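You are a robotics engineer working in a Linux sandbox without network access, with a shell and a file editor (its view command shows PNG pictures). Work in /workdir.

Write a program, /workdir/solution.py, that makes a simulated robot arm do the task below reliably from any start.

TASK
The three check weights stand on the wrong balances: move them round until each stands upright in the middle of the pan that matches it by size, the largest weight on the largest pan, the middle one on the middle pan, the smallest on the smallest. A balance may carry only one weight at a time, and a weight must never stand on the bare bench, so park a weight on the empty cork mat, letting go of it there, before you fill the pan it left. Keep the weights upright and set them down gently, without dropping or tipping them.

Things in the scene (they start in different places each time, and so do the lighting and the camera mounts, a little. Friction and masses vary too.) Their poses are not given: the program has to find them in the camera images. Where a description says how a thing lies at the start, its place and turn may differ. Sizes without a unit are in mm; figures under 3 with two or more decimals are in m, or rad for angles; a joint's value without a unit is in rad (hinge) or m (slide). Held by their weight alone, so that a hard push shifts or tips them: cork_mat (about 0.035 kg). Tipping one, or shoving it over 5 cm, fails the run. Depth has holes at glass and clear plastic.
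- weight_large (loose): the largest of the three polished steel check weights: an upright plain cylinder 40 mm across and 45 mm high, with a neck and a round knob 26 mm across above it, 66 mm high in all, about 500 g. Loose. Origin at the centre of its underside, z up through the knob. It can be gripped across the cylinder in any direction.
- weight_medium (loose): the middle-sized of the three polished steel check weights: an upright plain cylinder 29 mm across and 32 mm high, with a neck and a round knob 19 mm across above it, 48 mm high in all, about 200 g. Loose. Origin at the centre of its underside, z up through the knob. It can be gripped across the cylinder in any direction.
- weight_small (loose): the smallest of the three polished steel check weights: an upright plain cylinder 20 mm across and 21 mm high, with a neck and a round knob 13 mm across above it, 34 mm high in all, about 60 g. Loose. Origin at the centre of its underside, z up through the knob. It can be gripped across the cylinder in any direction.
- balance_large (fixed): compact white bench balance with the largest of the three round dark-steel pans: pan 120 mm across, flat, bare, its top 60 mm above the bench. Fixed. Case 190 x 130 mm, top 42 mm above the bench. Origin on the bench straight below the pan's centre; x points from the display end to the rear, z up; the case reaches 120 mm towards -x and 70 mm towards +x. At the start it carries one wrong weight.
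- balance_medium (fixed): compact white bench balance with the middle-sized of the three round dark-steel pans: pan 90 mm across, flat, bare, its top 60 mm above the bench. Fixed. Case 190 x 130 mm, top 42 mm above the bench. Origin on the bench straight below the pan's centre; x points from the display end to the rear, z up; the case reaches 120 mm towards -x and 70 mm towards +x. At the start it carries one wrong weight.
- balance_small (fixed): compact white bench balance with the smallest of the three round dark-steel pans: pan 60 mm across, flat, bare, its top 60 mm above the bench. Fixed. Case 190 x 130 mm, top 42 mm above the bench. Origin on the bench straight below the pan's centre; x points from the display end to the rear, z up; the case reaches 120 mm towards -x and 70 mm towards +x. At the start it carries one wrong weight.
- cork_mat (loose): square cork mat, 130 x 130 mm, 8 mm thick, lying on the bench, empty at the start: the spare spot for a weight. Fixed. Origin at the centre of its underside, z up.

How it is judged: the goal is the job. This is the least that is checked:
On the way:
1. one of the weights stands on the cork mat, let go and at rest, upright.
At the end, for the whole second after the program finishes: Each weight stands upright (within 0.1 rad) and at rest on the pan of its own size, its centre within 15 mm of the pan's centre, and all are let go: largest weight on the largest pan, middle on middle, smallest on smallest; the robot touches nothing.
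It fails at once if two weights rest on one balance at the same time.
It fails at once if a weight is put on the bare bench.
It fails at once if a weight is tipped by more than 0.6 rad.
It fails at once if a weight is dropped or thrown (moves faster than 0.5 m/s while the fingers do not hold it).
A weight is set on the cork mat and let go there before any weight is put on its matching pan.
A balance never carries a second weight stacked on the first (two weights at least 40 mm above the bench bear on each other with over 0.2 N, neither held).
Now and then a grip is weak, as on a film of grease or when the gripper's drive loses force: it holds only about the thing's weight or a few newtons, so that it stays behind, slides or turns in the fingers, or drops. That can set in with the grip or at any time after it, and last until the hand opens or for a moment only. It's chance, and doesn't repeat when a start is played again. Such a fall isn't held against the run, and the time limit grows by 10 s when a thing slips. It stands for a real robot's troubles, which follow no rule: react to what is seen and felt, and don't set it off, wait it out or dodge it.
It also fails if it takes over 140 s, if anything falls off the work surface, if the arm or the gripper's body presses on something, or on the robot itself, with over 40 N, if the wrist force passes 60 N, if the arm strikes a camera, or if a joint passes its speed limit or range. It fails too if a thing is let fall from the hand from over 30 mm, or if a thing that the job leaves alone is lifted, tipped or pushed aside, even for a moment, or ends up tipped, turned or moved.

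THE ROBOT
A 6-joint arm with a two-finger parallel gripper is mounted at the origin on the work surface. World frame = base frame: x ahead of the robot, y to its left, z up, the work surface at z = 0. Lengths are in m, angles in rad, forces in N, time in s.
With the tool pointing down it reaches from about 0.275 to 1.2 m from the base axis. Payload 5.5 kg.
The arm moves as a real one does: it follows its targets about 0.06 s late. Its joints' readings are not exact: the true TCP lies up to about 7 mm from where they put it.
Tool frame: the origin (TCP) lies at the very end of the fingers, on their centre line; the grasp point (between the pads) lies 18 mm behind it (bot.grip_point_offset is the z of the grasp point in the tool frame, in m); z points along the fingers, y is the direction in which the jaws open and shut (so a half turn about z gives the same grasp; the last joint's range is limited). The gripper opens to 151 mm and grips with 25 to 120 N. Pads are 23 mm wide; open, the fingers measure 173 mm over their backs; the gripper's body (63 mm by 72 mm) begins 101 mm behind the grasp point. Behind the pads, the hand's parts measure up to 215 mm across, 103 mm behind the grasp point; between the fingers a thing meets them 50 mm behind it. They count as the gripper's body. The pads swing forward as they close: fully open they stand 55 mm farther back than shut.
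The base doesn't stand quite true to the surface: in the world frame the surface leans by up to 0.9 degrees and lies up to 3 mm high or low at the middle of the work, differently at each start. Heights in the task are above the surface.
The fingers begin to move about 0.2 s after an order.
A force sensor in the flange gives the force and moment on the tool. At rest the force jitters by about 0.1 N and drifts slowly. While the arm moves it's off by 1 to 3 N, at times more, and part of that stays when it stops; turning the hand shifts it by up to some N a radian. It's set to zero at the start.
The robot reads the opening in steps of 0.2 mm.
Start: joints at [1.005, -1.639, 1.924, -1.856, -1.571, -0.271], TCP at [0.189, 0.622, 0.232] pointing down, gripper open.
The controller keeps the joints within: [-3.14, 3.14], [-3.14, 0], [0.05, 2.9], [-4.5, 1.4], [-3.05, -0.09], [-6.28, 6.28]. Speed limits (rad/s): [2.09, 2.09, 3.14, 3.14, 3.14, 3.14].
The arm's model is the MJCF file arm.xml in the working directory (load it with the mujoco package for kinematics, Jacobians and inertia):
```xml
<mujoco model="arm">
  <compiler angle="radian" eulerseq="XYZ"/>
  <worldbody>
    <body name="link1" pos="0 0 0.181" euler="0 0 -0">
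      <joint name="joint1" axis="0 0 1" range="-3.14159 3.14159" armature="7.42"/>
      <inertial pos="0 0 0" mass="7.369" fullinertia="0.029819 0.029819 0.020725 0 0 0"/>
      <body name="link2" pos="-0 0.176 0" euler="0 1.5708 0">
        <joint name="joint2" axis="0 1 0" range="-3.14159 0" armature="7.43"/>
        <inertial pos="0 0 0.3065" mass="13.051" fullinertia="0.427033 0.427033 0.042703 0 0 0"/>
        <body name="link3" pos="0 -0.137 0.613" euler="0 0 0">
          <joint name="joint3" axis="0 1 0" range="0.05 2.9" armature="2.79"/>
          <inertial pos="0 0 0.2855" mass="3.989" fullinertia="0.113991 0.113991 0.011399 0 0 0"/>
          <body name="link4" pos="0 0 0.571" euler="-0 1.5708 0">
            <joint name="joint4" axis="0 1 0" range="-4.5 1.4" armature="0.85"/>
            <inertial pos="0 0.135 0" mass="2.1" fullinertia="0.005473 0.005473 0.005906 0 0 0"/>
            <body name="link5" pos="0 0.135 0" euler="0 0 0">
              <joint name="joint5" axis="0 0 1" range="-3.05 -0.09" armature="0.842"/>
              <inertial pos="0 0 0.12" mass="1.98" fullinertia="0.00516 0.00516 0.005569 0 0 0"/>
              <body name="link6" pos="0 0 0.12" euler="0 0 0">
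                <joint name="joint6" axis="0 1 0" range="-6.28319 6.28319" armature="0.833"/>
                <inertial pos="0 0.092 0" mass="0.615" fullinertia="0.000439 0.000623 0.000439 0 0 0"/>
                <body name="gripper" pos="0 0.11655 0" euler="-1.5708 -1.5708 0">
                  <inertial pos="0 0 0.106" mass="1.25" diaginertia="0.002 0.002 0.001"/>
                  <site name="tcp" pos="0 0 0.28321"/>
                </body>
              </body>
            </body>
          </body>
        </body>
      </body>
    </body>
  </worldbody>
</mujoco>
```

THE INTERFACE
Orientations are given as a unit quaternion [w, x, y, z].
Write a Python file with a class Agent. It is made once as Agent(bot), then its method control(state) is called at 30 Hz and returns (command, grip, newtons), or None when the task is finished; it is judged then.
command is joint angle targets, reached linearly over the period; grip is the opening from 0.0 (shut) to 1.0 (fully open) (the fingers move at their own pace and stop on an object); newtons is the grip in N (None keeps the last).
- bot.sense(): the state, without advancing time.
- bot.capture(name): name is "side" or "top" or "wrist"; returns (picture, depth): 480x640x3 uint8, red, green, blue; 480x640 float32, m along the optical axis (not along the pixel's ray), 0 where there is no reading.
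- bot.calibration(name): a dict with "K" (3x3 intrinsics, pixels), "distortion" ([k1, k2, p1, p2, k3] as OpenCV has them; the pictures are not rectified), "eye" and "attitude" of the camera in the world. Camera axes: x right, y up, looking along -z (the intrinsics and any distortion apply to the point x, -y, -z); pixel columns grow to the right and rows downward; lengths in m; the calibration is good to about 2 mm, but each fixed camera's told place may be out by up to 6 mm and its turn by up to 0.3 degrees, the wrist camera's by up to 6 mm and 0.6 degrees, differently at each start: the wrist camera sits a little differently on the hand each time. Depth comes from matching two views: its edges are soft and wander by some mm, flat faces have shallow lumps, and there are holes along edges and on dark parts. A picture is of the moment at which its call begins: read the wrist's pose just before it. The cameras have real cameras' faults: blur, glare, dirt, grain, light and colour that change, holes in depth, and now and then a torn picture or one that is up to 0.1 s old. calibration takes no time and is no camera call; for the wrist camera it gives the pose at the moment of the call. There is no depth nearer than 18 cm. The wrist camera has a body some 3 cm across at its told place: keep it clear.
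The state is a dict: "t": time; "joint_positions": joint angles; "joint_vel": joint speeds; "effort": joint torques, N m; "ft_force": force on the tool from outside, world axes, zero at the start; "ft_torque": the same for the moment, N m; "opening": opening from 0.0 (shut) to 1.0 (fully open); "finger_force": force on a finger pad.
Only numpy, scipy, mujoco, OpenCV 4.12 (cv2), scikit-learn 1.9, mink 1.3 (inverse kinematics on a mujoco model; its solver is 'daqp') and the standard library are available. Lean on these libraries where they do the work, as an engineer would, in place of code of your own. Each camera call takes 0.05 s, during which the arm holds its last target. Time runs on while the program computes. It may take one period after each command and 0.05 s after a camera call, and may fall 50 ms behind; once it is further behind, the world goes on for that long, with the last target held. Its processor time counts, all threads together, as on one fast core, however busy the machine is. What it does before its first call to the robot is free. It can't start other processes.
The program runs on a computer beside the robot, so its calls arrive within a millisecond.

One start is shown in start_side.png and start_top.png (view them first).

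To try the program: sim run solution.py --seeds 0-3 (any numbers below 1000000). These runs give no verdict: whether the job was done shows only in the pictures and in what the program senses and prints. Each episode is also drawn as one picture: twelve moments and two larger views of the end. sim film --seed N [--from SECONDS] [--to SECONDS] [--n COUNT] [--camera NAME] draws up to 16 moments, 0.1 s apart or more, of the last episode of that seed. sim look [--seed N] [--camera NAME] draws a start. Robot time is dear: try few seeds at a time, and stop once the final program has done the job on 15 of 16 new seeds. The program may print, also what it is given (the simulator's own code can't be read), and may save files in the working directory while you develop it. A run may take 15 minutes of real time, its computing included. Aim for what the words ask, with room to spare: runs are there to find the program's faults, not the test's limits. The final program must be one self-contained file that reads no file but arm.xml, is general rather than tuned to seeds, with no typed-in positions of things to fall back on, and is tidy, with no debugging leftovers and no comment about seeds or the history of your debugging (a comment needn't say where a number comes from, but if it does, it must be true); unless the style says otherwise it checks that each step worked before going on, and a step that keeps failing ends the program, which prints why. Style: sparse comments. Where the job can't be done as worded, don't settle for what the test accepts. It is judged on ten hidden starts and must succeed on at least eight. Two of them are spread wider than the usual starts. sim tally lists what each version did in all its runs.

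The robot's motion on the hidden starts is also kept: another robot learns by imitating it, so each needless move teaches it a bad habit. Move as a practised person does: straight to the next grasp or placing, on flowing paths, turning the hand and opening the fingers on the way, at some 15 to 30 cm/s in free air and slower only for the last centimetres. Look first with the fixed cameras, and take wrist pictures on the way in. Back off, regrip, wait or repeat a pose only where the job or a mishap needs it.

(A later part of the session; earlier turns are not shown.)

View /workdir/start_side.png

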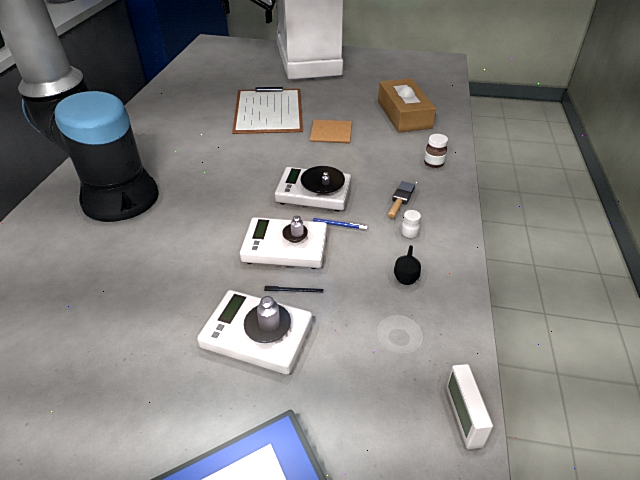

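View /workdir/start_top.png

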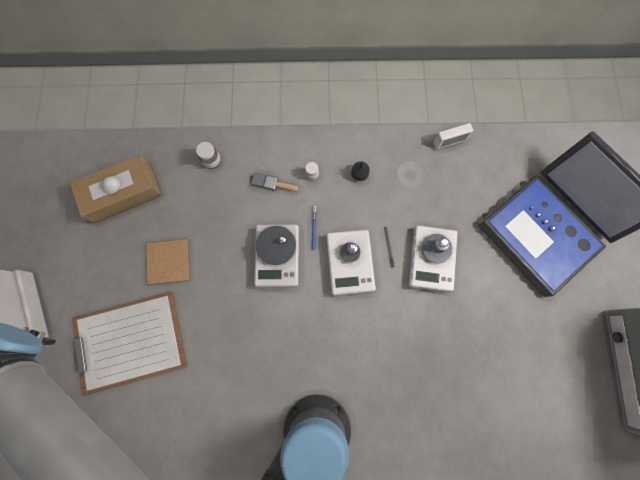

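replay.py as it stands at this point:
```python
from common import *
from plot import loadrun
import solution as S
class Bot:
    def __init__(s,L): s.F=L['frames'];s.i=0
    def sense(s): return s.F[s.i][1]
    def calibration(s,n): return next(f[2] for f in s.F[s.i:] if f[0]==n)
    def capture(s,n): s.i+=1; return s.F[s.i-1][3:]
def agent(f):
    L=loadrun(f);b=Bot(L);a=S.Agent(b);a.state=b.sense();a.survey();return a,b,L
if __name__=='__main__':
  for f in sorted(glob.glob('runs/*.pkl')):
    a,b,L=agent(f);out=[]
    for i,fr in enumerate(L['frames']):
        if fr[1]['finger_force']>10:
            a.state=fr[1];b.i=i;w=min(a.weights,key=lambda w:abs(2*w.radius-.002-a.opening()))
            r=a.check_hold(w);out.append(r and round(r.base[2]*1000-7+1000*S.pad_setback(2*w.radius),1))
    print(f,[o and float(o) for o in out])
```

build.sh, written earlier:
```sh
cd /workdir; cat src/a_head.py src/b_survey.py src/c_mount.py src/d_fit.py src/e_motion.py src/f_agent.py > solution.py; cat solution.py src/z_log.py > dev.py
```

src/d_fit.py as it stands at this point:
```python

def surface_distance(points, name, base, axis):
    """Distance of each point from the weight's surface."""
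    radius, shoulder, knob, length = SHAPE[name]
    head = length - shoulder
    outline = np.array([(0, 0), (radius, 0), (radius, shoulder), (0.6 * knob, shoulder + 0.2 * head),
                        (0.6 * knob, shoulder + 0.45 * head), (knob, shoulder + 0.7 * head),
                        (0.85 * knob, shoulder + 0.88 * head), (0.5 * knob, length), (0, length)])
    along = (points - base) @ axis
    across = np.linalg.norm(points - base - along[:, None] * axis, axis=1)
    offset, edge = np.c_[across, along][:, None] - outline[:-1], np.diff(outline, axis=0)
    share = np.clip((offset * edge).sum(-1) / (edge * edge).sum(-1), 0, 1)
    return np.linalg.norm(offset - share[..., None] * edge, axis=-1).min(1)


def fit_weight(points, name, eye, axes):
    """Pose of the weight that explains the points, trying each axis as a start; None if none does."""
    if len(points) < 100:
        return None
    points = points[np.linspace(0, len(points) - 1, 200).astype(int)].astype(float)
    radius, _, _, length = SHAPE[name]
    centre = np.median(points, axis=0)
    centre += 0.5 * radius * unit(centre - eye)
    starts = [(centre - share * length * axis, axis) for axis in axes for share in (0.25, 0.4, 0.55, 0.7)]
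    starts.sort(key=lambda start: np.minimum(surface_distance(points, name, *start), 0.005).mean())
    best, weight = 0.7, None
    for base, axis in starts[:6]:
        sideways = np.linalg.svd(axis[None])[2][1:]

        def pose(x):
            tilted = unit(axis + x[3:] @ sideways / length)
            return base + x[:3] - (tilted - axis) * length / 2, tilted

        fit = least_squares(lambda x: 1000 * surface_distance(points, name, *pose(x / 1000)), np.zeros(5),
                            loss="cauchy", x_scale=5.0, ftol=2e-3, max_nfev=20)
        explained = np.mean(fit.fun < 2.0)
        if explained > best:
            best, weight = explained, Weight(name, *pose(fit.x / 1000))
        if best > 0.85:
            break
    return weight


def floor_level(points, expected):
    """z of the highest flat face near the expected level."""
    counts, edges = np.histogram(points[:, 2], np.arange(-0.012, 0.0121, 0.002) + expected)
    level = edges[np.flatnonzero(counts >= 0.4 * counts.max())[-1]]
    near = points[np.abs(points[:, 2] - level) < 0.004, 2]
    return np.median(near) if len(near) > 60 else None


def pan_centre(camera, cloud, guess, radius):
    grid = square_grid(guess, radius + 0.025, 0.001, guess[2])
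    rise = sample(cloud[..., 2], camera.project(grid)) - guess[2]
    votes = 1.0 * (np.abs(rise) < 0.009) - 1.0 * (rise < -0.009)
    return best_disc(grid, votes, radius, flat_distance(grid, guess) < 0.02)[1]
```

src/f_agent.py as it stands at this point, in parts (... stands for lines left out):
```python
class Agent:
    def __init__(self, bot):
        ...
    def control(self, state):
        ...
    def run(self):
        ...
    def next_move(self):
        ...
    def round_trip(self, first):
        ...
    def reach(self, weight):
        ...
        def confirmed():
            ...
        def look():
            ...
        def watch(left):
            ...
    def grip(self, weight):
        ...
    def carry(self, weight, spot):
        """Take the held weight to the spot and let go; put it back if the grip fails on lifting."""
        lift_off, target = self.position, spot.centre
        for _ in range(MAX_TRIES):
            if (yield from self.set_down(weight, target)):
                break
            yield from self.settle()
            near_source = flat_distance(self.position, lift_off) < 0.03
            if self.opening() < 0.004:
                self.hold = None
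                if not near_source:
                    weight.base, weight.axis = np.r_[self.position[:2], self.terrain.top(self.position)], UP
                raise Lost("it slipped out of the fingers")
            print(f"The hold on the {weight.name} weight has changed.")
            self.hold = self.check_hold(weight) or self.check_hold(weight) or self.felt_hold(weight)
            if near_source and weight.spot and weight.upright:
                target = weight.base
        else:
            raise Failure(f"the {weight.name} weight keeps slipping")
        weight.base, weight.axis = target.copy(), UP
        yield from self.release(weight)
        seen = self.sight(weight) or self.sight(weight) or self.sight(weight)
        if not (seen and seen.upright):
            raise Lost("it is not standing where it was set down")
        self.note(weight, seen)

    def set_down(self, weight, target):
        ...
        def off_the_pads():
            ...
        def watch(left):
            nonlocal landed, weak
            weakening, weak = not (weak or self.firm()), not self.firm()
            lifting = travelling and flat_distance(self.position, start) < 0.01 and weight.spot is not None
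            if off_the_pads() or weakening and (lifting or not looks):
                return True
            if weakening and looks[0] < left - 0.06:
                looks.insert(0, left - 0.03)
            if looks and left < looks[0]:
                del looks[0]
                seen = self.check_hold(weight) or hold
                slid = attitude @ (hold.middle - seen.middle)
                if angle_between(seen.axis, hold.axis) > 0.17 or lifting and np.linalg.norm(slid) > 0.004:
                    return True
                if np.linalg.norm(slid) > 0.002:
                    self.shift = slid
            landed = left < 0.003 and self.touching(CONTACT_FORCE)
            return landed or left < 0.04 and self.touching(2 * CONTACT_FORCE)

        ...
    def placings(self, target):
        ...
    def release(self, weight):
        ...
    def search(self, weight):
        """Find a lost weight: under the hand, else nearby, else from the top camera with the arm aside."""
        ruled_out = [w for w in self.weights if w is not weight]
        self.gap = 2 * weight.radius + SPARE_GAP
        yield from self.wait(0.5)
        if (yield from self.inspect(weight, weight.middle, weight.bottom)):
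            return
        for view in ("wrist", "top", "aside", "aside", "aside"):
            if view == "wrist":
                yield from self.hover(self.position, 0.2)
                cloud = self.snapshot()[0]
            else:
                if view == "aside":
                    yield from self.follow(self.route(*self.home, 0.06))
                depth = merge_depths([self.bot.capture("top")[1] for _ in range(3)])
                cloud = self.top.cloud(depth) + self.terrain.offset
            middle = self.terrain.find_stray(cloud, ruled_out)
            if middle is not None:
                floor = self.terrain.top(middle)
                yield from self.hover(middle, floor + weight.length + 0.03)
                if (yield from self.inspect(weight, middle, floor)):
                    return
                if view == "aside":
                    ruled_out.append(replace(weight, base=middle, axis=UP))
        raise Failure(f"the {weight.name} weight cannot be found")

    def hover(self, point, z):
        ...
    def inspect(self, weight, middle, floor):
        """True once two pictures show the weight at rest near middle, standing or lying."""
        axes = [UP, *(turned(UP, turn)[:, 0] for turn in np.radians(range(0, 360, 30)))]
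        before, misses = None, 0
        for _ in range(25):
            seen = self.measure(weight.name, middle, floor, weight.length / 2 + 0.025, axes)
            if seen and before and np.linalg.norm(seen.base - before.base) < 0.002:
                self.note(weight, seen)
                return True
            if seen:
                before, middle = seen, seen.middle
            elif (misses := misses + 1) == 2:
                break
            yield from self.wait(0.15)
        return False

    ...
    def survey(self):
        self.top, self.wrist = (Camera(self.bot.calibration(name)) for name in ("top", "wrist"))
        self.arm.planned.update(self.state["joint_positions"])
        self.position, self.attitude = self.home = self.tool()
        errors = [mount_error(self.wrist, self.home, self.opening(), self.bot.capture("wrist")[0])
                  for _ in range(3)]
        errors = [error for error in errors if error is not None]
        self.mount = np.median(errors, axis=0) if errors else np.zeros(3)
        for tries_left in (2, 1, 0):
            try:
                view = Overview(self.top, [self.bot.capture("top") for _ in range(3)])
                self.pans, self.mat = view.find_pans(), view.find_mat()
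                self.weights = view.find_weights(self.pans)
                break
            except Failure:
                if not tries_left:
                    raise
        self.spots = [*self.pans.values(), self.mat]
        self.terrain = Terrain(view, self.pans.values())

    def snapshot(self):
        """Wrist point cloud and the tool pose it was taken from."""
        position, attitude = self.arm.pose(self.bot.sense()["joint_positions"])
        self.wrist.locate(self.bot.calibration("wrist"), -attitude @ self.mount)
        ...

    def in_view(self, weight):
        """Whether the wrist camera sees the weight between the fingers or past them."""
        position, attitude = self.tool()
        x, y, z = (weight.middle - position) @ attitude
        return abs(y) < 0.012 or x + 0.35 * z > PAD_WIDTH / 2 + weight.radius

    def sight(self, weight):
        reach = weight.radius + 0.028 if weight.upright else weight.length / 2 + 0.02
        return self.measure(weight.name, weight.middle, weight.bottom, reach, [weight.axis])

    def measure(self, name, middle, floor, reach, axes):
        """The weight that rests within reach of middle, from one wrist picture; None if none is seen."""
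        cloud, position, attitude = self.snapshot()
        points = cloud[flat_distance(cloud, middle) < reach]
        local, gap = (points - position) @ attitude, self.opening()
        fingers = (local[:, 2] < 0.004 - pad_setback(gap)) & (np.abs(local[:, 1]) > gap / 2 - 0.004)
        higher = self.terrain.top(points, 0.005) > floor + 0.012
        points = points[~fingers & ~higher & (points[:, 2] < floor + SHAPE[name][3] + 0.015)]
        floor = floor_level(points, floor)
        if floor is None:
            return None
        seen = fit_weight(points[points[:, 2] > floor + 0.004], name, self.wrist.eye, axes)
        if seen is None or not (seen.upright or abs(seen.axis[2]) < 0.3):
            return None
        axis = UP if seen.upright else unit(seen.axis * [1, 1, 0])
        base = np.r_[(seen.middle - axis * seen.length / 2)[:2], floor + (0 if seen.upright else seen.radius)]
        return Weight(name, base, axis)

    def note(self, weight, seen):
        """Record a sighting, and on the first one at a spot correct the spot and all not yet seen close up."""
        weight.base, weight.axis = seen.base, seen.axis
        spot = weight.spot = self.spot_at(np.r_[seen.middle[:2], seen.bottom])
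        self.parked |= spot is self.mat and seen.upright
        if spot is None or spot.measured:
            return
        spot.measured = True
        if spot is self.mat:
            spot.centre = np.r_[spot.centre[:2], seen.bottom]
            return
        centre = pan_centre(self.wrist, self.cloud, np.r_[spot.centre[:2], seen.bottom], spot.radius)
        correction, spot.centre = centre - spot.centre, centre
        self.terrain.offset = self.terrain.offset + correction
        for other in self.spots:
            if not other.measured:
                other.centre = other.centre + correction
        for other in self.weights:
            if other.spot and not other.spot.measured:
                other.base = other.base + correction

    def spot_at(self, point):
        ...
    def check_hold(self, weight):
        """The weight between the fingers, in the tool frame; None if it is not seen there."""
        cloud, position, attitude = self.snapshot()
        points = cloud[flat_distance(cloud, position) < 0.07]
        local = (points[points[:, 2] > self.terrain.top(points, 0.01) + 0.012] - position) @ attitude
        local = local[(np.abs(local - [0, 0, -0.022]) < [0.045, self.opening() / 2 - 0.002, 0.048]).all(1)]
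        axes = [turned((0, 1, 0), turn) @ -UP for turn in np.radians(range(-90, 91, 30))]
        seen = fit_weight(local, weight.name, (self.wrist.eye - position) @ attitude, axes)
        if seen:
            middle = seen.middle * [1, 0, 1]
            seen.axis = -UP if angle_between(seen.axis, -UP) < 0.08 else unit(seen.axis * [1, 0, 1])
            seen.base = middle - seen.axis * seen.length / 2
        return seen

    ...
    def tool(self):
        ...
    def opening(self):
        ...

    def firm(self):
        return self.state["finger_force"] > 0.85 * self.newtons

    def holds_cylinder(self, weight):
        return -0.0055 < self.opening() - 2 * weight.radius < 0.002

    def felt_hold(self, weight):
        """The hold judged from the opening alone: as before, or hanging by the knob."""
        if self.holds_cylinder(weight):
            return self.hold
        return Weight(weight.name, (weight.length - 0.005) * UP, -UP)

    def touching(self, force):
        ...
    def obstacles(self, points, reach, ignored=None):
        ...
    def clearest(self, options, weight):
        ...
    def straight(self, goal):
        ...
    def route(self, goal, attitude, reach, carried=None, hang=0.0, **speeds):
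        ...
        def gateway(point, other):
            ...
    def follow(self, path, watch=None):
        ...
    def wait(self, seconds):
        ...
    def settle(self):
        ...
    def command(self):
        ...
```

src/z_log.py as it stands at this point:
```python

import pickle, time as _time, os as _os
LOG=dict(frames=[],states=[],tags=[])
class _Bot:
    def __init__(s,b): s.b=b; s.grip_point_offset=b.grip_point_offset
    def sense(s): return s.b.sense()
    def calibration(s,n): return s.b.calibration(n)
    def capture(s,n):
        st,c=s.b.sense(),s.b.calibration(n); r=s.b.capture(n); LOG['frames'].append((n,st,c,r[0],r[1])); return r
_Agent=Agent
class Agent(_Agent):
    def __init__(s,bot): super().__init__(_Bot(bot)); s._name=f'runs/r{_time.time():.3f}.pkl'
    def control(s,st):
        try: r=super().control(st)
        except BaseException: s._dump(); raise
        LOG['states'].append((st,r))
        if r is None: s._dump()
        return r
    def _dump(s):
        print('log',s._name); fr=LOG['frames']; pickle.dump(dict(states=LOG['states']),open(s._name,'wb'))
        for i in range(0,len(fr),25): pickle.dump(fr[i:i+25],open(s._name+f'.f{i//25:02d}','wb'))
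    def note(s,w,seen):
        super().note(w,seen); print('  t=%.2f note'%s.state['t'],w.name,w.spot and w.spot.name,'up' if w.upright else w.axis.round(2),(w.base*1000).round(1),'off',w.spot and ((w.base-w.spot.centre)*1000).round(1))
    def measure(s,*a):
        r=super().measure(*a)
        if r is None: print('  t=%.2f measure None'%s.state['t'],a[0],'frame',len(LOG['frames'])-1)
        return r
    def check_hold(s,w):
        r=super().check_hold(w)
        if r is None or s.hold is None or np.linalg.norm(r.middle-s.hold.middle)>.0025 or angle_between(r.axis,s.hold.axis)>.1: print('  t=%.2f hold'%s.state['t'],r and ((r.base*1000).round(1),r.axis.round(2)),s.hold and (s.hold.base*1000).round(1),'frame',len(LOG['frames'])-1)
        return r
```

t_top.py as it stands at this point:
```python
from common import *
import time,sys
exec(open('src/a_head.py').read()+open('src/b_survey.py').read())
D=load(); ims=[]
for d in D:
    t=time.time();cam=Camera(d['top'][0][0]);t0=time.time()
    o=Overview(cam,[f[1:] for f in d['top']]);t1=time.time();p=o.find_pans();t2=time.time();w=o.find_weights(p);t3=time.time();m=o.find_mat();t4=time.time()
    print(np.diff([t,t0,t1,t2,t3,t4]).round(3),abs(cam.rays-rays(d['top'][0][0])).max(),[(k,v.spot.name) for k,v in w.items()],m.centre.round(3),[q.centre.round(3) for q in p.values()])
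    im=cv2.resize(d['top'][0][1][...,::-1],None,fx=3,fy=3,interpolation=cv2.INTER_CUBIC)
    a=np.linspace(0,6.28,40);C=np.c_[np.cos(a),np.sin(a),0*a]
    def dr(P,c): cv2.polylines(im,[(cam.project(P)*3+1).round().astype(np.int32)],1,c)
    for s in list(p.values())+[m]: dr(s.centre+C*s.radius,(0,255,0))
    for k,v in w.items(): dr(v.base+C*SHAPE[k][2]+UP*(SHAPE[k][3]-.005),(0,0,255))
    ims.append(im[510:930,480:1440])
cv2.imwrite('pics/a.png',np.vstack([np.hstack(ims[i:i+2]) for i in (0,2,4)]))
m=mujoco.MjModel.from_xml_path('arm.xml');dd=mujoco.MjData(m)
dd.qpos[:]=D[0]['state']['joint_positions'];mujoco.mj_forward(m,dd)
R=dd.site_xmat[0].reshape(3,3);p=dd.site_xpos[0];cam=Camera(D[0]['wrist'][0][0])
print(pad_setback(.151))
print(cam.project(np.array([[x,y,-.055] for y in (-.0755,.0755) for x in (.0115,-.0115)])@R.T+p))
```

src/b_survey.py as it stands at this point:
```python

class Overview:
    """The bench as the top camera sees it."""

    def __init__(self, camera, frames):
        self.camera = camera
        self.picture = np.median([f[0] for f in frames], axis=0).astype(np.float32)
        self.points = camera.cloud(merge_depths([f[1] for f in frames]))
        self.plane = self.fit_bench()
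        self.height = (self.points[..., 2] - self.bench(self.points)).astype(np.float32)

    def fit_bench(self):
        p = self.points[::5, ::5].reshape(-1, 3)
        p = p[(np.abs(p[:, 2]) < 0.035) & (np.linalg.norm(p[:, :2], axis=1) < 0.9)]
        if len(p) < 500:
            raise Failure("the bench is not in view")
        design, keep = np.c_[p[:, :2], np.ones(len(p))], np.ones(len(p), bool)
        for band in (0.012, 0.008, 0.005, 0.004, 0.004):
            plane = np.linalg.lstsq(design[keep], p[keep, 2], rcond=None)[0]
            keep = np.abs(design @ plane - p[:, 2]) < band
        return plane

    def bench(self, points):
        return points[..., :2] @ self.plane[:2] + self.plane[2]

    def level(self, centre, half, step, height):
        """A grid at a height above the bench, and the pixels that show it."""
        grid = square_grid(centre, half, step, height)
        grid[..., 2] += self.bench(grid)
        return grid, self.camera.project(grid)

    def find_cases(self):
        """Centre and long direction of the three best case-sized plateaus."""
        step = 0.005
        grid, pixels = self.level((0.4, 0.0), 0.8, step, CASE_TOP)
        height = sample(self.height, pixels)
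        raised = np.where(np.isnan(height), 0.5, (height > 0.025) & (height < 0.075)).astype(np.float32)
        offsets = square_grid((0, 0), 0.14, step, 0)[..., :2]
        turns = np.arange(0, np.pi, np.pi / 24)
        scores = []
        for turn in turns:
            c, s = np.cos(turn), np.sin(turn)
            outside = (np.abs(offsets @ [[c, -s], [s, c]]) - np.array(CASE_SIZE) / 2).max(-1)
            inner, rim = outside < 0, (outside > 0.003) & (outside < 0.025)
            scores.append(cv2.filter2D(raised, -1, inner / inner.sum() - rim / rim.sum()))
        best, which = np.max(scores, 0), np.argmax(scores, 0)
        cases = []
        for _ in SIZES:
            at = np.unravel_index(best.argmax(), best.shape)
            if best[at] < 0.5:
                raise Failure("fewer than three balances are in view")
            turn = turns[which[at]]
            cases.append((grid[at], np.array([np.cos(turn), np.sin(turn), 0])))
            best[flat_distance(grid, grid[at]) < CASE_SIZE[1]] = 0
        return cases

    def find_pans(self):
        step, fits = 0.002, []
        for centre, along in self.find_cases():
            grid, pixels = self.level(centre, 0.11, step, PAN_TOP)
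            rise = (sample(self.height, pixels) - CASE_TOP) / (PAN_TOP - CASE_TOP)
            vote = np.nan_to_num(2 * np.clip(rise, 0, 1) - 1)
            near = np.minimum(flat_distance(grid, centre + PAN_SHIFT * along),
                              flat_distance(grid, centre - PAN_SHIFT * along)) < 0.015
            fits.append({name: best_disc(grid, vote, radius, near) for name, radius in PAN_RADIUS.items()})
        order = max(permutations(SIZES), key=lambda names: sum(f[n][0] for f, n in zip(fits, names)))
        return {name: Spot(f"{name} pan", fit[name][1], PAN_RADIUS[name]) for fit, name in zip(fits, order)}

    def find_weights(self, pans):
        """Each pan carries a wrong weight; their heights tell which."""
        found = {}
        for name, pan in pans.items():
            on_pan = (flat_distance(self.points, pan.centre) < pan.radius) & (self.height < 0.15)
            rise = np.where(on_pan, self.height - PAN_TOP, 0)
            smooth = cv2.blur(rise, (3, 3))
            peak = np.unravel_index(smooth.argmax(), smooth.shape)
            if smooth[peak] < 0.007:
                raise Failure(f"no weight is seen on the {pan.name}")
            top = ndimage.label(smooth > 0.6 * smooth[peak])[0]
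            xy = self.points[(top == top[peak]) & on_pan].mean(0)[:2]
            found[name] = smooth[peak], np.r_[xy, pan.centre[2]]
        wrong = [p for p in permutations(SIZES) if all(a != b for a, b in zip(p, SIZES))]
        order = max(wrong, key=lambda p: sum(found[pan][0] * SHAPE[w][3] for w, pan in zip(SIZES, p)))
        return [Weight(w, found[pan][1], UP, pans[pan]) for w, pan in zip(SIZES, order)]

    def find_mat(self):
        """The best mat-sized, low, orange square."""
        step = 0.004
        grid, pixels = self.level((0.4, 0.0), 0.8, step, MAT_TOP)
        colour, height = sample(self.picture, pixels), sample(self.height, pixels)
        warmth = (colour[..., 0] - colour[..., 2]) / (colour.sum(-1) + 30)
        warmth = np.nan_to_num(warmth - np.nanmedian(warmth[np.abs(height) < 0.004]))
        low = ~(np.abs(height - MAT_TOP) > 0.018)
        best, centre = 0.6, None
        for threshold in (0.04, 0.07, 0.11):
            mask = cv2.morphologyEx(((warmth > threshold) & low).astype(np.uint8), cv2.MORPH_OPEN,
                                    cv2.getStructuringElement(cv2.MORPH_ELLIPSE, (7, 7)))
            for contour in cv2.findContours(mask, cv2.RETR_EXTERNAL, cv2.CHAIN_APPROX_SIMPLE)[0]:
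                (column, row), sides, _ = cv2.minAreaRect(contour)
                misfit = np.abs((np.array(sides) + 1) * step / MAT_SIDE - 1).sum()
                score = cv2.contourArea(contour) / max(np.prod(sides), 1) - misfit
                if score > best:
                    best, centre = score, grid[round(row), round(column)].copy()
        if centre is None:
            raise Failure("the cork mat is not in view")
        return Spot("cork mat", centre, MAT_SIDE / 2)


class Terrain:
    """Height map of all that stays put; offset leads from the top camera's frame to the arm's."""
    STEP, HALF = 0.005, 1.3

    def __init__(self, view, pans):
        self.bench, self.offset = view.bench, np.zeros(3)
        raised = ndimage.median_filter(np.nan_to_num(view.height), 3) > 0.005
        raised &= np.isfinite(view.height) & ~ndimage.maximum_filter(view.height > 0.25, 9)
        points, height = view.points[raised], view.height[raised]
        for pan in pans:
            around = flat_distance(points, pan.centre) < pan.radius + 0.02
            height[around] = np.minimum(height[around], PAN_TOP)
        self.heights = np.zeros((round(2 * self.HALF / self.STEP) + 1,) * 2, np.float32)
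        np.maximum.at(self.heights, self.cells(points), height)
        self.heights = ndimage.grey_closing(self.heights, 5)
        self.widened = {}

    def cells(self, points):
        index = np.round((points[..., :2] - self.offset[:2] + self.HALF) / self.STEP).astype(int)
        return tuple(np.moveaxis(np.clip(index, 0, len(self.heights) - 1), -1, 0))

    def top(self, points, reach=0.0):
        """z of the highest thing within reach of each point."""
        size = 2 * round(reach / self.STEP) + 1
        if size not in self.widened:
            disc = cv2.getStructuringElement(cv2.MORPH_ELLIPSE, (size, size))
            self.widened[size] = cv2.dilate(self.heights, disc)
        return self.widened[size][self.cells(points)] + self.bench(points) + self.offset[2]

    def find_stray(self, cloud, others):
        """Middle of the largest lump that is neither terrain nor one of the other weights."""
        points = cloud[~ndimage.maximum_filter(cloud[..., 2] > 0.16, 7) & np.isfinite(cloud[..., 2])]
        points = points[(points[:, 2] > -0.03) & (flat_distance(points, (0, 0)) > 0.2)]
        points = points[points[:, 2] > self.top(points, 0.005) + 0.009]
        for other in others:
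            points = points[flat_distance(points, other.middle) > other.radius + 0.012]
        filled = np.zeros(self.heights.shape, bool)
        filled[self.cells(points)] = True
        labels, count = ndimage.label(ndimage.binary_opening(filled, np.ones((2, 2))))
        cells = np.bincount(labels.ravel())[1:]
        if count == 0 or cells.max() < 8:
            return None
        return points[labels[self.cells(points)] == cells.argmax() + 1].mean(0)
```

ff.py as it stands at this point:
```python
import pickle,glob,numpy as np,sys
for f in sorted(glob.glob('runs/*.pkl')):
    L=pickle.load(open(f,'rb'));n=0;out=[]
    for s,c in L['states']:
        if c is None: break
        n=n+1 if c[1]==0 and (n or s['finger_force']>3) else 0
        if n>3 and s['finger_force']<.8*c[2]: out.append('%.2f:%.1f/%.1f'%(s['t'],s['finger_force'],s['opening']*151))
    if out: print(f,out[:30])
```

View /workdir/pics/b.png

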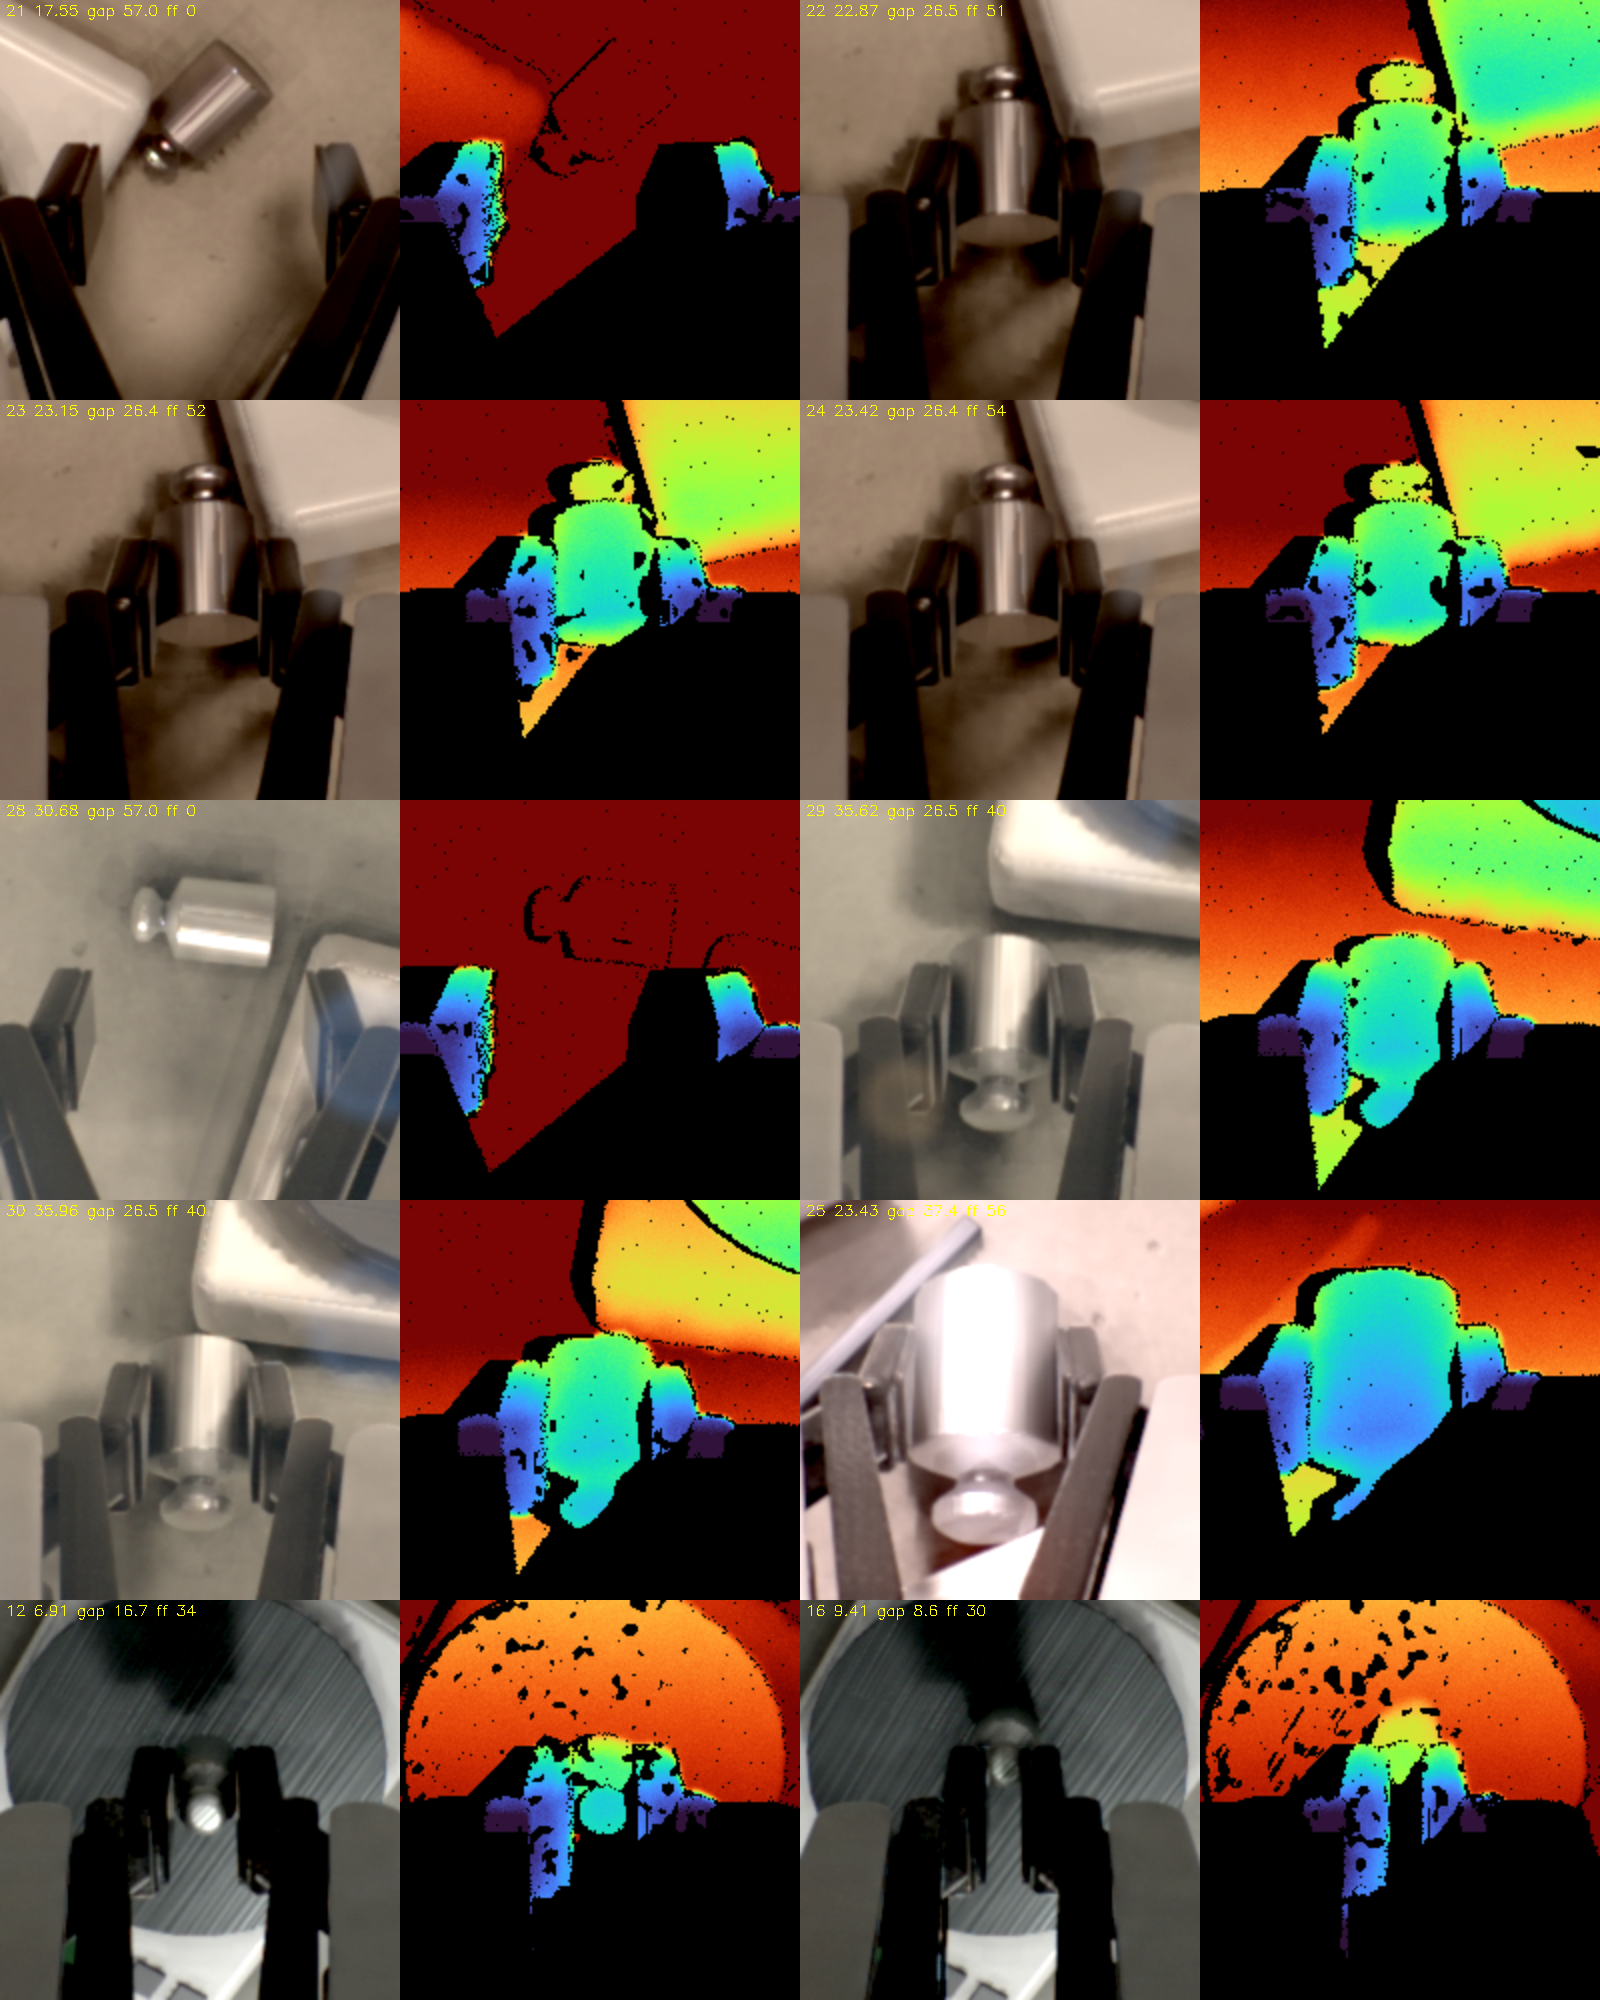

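```bash
cd /workdir; python ff.py; python - <<'E'
s=open('src/d_fit.py').read()
def rep(a,b):
    global s
    assert s.count(a)==1,(s.count(a),a); s=s.replace(a,b)
a=s.index("def fit_weight");b=s.index("def pan_centre")
s=s[:a]+'''def refine_pose(points, name, base, axis):
    """The nearest pose that fits the points, and the share of them it explains."""
    length, sideways = SHAPE[name][3], np.linalg.svd(axis[None])[2][1:]

    def pose(millimetres):
        x = millimetres / 1000
        tilted = unit(axis + x[3:] @ sideways / length)
        return base + x[:3] - (tilted - axis) * length / 2, tilted

    fit = least_squares(lambda x: 1000 * surface_distance(points, name, *pose(x)), np.zeros(5),
                        loss="cauchy", x_scale=5.0, ftol=2e-3, max_nfev=20)
    return Weight(name, *pose(fit.x)), np.mean(fit.fun < 2.0)


def fit_weight(points, name, eye, axes, expected=None):
    """The weight that explains the points, or None; starts from the expected pose, then from each axis."""
    if len(points) < 100:
        return None
    points = points[np.linspace(0, len(points) - 1, 200).astype(int)].astype(float)
    best, to_beat = None, 0.7
    if expected:
        weight, explained = refine_pose(points, name, expected.base, expected.axis)
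        if explained > 0.85:
            return weight
        if explained > to_beat:
            best, to_beat = weight, explained + 0.08
    radius, _, _, length = SHAPE[name]
    centre = np.median(points, axis=0)
    centre += 0.5 * radius * unit(centre - eye)
    starts = [(centre - share * length * axis, axis) for axis in axes for share in (0.3, 0.45, 0.6, 0.75)]
    starts.sort(key=lambda start: np.minimum(surface_distance(points, name, *start), 0.005).mean())
    for start in starts[:len(axes) + 2]:
        weight, explained = refine_pose(points, name, *start)
        if explained > to_beat:
            best, to_beat = weight, explained
        if explained > 0.85 and len(axes) == 1:
            break
    return best


def floor_levels(points, expected):
    """z of the flat faces near the expected level, the highest first."""
    z = points[:, 2]
    counts, edges = np.histogram(z, np.arange(-0.02, 0.0201, 0.002) + expected)
    peaks = (counts == ndimage.maximum_filter1d(counts, 7)) & (counts > max(40, 0.15 * counts.max()))
    return [np.median(z[np.abs(z - edge - 0.001) < 0.003]) for edge in edges[:-1][peaks][::-1]]


'''+s[b:]
open('src/d_fit.py','w').write(s)

s=open('src/f_agent.py').read()
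a=s.index("    def sight(");b=s.index("    def note(")
s=s[:a]+'''    def sight(self, weight):
        reach = weight.radius + 0.028 if weight.upright else weight.length / 2 + 0.02
        return self.measure(weight, weight.middle, weight.bottom, reach, [weight.axis])

    def measure(self, weight, middle, floor, reach, axes):
        """The weight as it rests within reach of middle, from one wrist picture; None if it is not seen."""
        cloud, position, attitude = self.snapshot()
        points = cloud[flat_distance(cloud, middle) < reach]
        local, gap = (points - position) @ attitude, self.opening()
        foreign = (local[:, 2] < 0.004 - pad_setback(gap)) & (np.abs(local[:, 1]) > gap / 2 - 0.004)
        foreign |= self.terrain.top(points, 0.005) > floor + 0.014
        foreign |= points[:, 2] > floor + weight.length + 0.02
        for other in self.weights:
            if other is not weight:
                foreign |= flat_distance(points, other.middle) < other.radius + 0.005
        points = points[~foreign]
        for level in floor_levels(points, floor):
            seen = fit_weight(points[points[:, 2] > level + 0.004], weight.name, self.wrist.eye, axes)
            if seen and abs(seen.bottom - level) < 0.008 and (seen.upright or abs(seen.axis[2]) < 0.3):
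                axis, rise = (UP, 0) if seen.upright else (unit(seen.axis * [1, 1, 0]), seen.radius)
                return Weight(weight.name, np.r_[(seen.middle - axis * seen.length / 2)[:2], level + rise], axis)
        return None

'''+s[b:]
rep("self.measure(weight.name, middle,","self.measure(weight, middle,")
a=s.index("    def check_hold(");b=s.index("        if seen:\n            middle = seen.middle * [1, 0, 1]")
s=s[:a]+'''    def check_hold(self, expected):
        """The weight between the fingers, in the tool frame; None if it is not seen there."""
        cloud, position, attitude = self.snapshot()
        points = cloud[flat_distance(cloud, position) < 0.07]
        local = (points[points[:, 2] > self.terrain.top(points, 0.01) + 0.012] - position) @ attitude
        (x, y, z), lowest = local.T, max(expected.base[2], 0.026)
        width = np.where(z > 0.004, expected.radius, self.opening() / 2 - 0.002)
        local = local[(np.abs(x) < 0.045) & (np.abs(y) < width) & (z > -0.07) & (z < lowest)]
        axes = [turned((0, 1, 0), turn) @ expected.axis for turn in (-0.6, 0.0, 0.6)]
        seen = fit_weight(local, expected.name, (self.wrist.eye - position) @ attitude, axes, expected)
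'''+s[b:]
rep("self.hold = self.check_hold(weight) or self.check_hold(weight) or self.felt_hold(weight)","""felt = self.felt_hold()
            self.hold = self.check_hold(felt) or self.check_hold(felt) or felt""")
rep("seen = self.check_hold(weight) or hold","seen = self.check_hold(hold) or hold")
rep('''    def felt_hold(self, weight):''','''    def felt_hold(self):''')
rep('''        if self.holds_cylinder(weight):
            return self.hold
        return Weight(weight.name, (weight.length - 0.005) * UP, -UP)''','''        if self.holds_cylinder(self.hold):
            return self.hold
        return Weight(self.hold.name, (self.hold.length - 0.005) * UP, -UP)''')
# height registration
rep('''        errors = [mount_error(self.wrist, self.home, self.opening(), self.bot.capture("wrist")[0])
                  for _ in range(3)]
''','''        frames = [self.bot.capture("wrist") for _ in range(3)]
        errors = [mount_error(self.wrist, self.home, self.opening(), picture) for picture, _ in frames]
''')
rep('''        self.terrain = Terrain(view, self.pans.values())
''','''        self.terrain = Terrain(view, self.pans.values())
        points = self.wrist.cloud(frames[-1][1])[::4, ::4] - self.attitude @ self.mount
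        height = points[..., 2] - self.terrain.top(points)
        if (np.abs(height) < 0.025).any():
            self.realign(np.median(height[np.abs(height) < 0.025]) * UP)
''')
rep('''        correction, spot.centre = centre - spot.centre, centre
        self.terrain''','''        self.realign(centre - spot.centre)
        spot.centre = centre

    def realign(self, correction):
        """Shift all that only the top camera has seen."""
        self.terrain''')
rep('''        """Record a sighting, and on the first one at a spot correct the spot and all not yet seen close up."""''','''        """Record a sighting; the first one at a spot also measures the spot."""''')
rep('''        self.gap = 2 * weight.radius + SPARE_GAP
        yield from self.wait(0.5)
''','''        self.gap, lost_at = 2 * weight.radius + SPARE_GAP, self.position
        yield from self.wait(0.5)
''')
rep("self.terrain.find_stray(cloud, ruled_out)","self.terrain.find_stray(cloud, lost_at, ruled_out)")
open('src/f_agent.py','w').write(s)

s=open('src/b_survey.py').read()
rep('''        self.widened = {}
''','''        self.widened = {}
        self.in_sight = np.zeros(self.heights.shape, bool)
        self.in_sight[self.cells(view.points[np.abs(view.height - 0.05) < 0.07])] = True
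''')
rep('''    def find_stray(self, cloud, others):
        """Middle of the largest lump that is neither terrain nor one of the other weights."""
''','''    def find_stray(self, cloud, lost_at, others):
        """Middle of the largest lump on open, mapped ground that is not one of the other weights."""
        open_ground = ndimage.minimum_filter(ndimage.maximum_filter(self.in_sight, 9), 13)
        open_ground &= ndimage.maximum_filter(self.heights, 41) < 0.15
''')
rep('''        points = points[(points[:, 2] > -0.03) & (flat_distance(points, (0, 0)) > 0.2)]
''','''        points = points[open_ground[self.cells(points)] & (flat_distance(points, lost_at) < 0.5)]
''')
open('src/b_survey.py','w').write(s)
s=open('src/z_log.py').read()
s=s.replace("'measure None'%s.state['t'],a[0],","").replace("s.state['t'],a[0],","s.state['t'],a[0].name,")
open('src/z_log.py','w').write(s)
E
sh build.sh; cat > t2.py <<'E'
from replay import *
import time
np.set_printoptions(suppress=True,precision=2)
for f in sorted(glob.glob('runs/*.pkl')):
    a,b,L=agent(f);z0=a.terrain.offset[2];p=a.position
    for i in range(6,14):
        fr=L['frames'][i];a.state=fr[1];b.i=i;t=time.time()
        if fr[1]['finger_force']>1: break
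        w=min(a.weights,key=lambda w:S.flat_distance(w.base,a.tool()[0]));r=a.sight(w)
        print(f[-12:],i,w.name,'z0 %.1f'%(z0*1000),r and (r.base-w.base)*1000,round(time.time()-t,3))
def H(f,ids,n,base,axis):
    a,b,L=agent(f)
    for i in ids:
        a.state=L['frames'][i][1];b.i=i;t=time.time();a.hold=S.Weight(n,np.array(base)/1000,S.unit(np.array(axis,float)));r=a.check_hold(a.felt_hold());print(n,i,r and (r.base*1000,r.axis),round(time.time()-t,3))
H('runs/r1799218962.051.pkl',[22,23,24,26],'medium',[-10.3,0,5.6],[1,0,-1])
H('runs/r1799218990.194.pkl',[29,30],'medium',[10.3,0,5.6],[-1,0,-1])
H('runs/r1799218962.045.pkl',[25,26],'large',[17.1,0,3.4],[-1,0,-1])
H('runs/r1799218962.050.pkl',[12,16],'small',[0,0,6.4],[0,0,-1])
E
OMP_NUM_THREADS=1 python t2.py
```

```text
runs/r1799218962.045.pkl ['4.32:10.4/18.9', '4.35:10.4/18.9', '4.38:10.4/18.9', '4.42:10.4/18.9', '4.45:10.4/18.9', '4.48:10.0/19.1', '4.52:9.9/19.1', '4.55:9.9/19.1', '4.63:9.8/19.1', '4.67:9.8/19.1', '4.70:9.8/19.1', '4.73:9.8/19.1', '4.77:9.8/19.1', '4.80:9.8/19.1', '4.83:9.8/19.1', '4.87:9.8/19.1', '4.90:9.8/19.1', '4.93:9.8/19.1', '4.97:9.8/19.1', '5.00:9.8/19.1', '5.03:9.8/19.1', '5.07:9.8/19.1', '5.10:9.8/19.1', '5.13:9.8/19.1', '5.17:9.8/19.1', '5.20:9.8/19.1', '5.23:9.8/19.1', '5.27:9.8/19.1', '5.30:9.8/19.1', '5.33:9.8/19.1']
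runs/r1799218962.050.pkl ['4.11:16.2/18.6', '4.14:10.9/18.9', '4.17:10.9/18.9', '4.21:10.9/18.9', '4.24:10.9/18.9', '4.28:10.7/18.9', '4.31:10.3/19.1', '4.34:10.3/19.1', '4.42:10.2/19.1', '4.46:10.2/19.1', '4.49:10.2/19.1', '4.53:10.2/19.1', '4.56:10.2/19.1', '4.59:10.2/19.1', '4.62:10.2/19.1', '4.66:10.2/19.1', '4.69:10.2/19.1', '4.72:10.2/19.1', '4.76:10.2/19.1', '4.79:10.2/19.1', '4.83:10.2/19.1', '4.86:10.2/19.1', '4.89:10.2/19.1', '4.92:10.2/19.1', '4.96:10.2/19.1', '4.99:10.2/19.1', '5.03:10.2/19.1', '5.06:10.2/19.1', '5.09:10.2/19.1', '5.12:10.2/19.1']
runs/r1799218962.051.pkl ['13.01:0.0/26.9', '13.04:0.0/26.9', '13.07:0.0/25.9', '13.11:0.0/23.8', '13.14:0.0/21.8', '13.18:0.0/19.8', '13.21:0.0/17.8', '13.24:0.0/15.8', '13.28:0.0/22.4', '13.31:0.0/17.1', '13.34:0.0/11.7', '13.38:0.0/6.2', '13.41:0.0/1.2', '13.44:0.0/0.2', '13.47:0.0/0.0', '13.51:0.0/0.0', '13.54:0.0/0.0', '22.60:14.9/32.6']
runs/r1799218990.194.pkl ['26.43:0.0/26.9', '26.47:0.0/26.9', '26.50:0.0/25.9', '26.53:0.0/23.8', '26.57:0.0/21.8', '26.60:0.0/19.8', '26.63:0.0/17.8', '26.67:0.0/15.8', '26.70:0.0/22.4', '26.73:0.0/17.1', '26.77:0.0/11.7', '26.80:0.0/6.2', '26.83:0.0/1.2', '26.87:0.0/0.2', '26.90:0.0/0.0', '26.93:0.0/0.0', '26.97:0.0/0.0']
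runs/r1799219004.602.pkl ['19.57:0.0/38.1', '19.60:0.0/38.1', '19.63:0.0/37.1', '19.67:0.0/35.0', '19.70:0.0/33.0', '19.73:0.0/31.0', '19.77:0.0/29.0', '19.80:0.0/27.0', '19.83:0.0/33.6', '19.87:0.0/28.2', '19.90:0.0/22.9', '19.93:0.0/17.4', '19.97:0.0/12.1', '20.00:0.0/6.7', '20.03:0.0/1.6', '20.07:0.0/0.2', '20.10:0.0/0.0', '20.13:0.0/0.0', '20.17:0.0/0.0']
8962.045.pkl 6 small z0 8.2 [ 6.72 -9.88  1.7 ] 0.025
8962.045.pkl 7 small z0 8.2 [  6.5  -10.09   1.67] 0.022
8962.050.pkl 6 small z0 -9.6 [ 4.21 -0.81 -0.11] 0.024
8962.050.pkl 7 small z0 -9.6 [ 4.01 -0.03 -0.18] 0.022
8962.051.pkl 6 large z0 -11.3 [ 1.17 -6.41  1.08] 0.021
8962.051.pkl 7 large z0 -11.3 [ 0.13 -5.52  0.78] 0.024
8962.076.pkl 6 medium z0 15.2 [ 6.69  0.   -0.72] 0.023
8962.076.pkl 7 medium z0 15.2 [ 6.76 -0.24 -0.8 ] 0.023
8962.076.pkl 8 medium z0 15.2 [ 6.82 -1.17 -0.99] 0.023
8962.076.pkl 9 medium z0 15.2 [ 6.02 -0.43 -1.21] 0.021
8962.076.pkl 10 medium z0 15.2 [ 6.77 -1.04 -1.11] 0.021
8962.076.pkl 11 medium z0 15.2 [ 6.61 -0.69 -1.18] 0.023
8962.076.pkl 12 medium z0 15.2 [ 6.58 -0.86 -1.13] 0.02
8962.076.pkl 13 medium z0 15.2 [ 6.55 -0.71 -1.13] 0.021
8990.194.pkl 6 medium z0 1.8 [ 7.13 -4.39  2.39] 0.021
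8990.194.pkl 7 medium z0 1.8 [ 7.19 -4.54  2.3 ] 0.022
9004.602.pkl 6 medium z0 3.9 [-0.35  0.22 -0.51] 0.022
9004.602.pkl 7 medium z0 3.9 [-0.69  0.55 -0.71] 0.02
medium 22 (array([14.92, -0.  , 23.49]), array([-0.4 ,  0.  , -0.92])) 0.085
medium 23 (array([15.42,  0.  , 23.21]), array([-0.42, -0.  , -0.91])) 0.081
medium 24 (array([-10.57,   0.  , -13.21]), array([0.72, 0.  , 0.69])) 0.1
medium 26 (array([15.48, -0.  , 23.41]), array([-0.42,  0.  , -0.91])) 0.106
medium 29 (array([10.48,  0.  ,  5.47]), array([-0.71, -0.  , -0.71])) 0.017
medium 30 (array([10.7 ,  0.  ,  5.58]), array([-0.71, -0.  , -0.71])) 0.017
large 25 (array([15.95, -0.  ,  5.94]), array([-0.71,  0.  , -0.7 ])) 0.023
large 26 (array([15.76,  0.  ,  6.1 ]), array([-0.7 ,  0.  , -0.71])) 0.021
small 12 (array([ 0.34,  0.  , 11.91]), array([-0., -0., -1.])) 0.064
small 16 (array([ 4.62,  0.  , 31.29]), array([ 0.03,  0.  , -1.  ])) 0.023
/workdir/solution.py:308: RuntimeWarning: invalid value encountered in cast
  index = np.round((points[..., :2] - self.offset[:2] + self.HALF) / self.STEP).astype(int)
```

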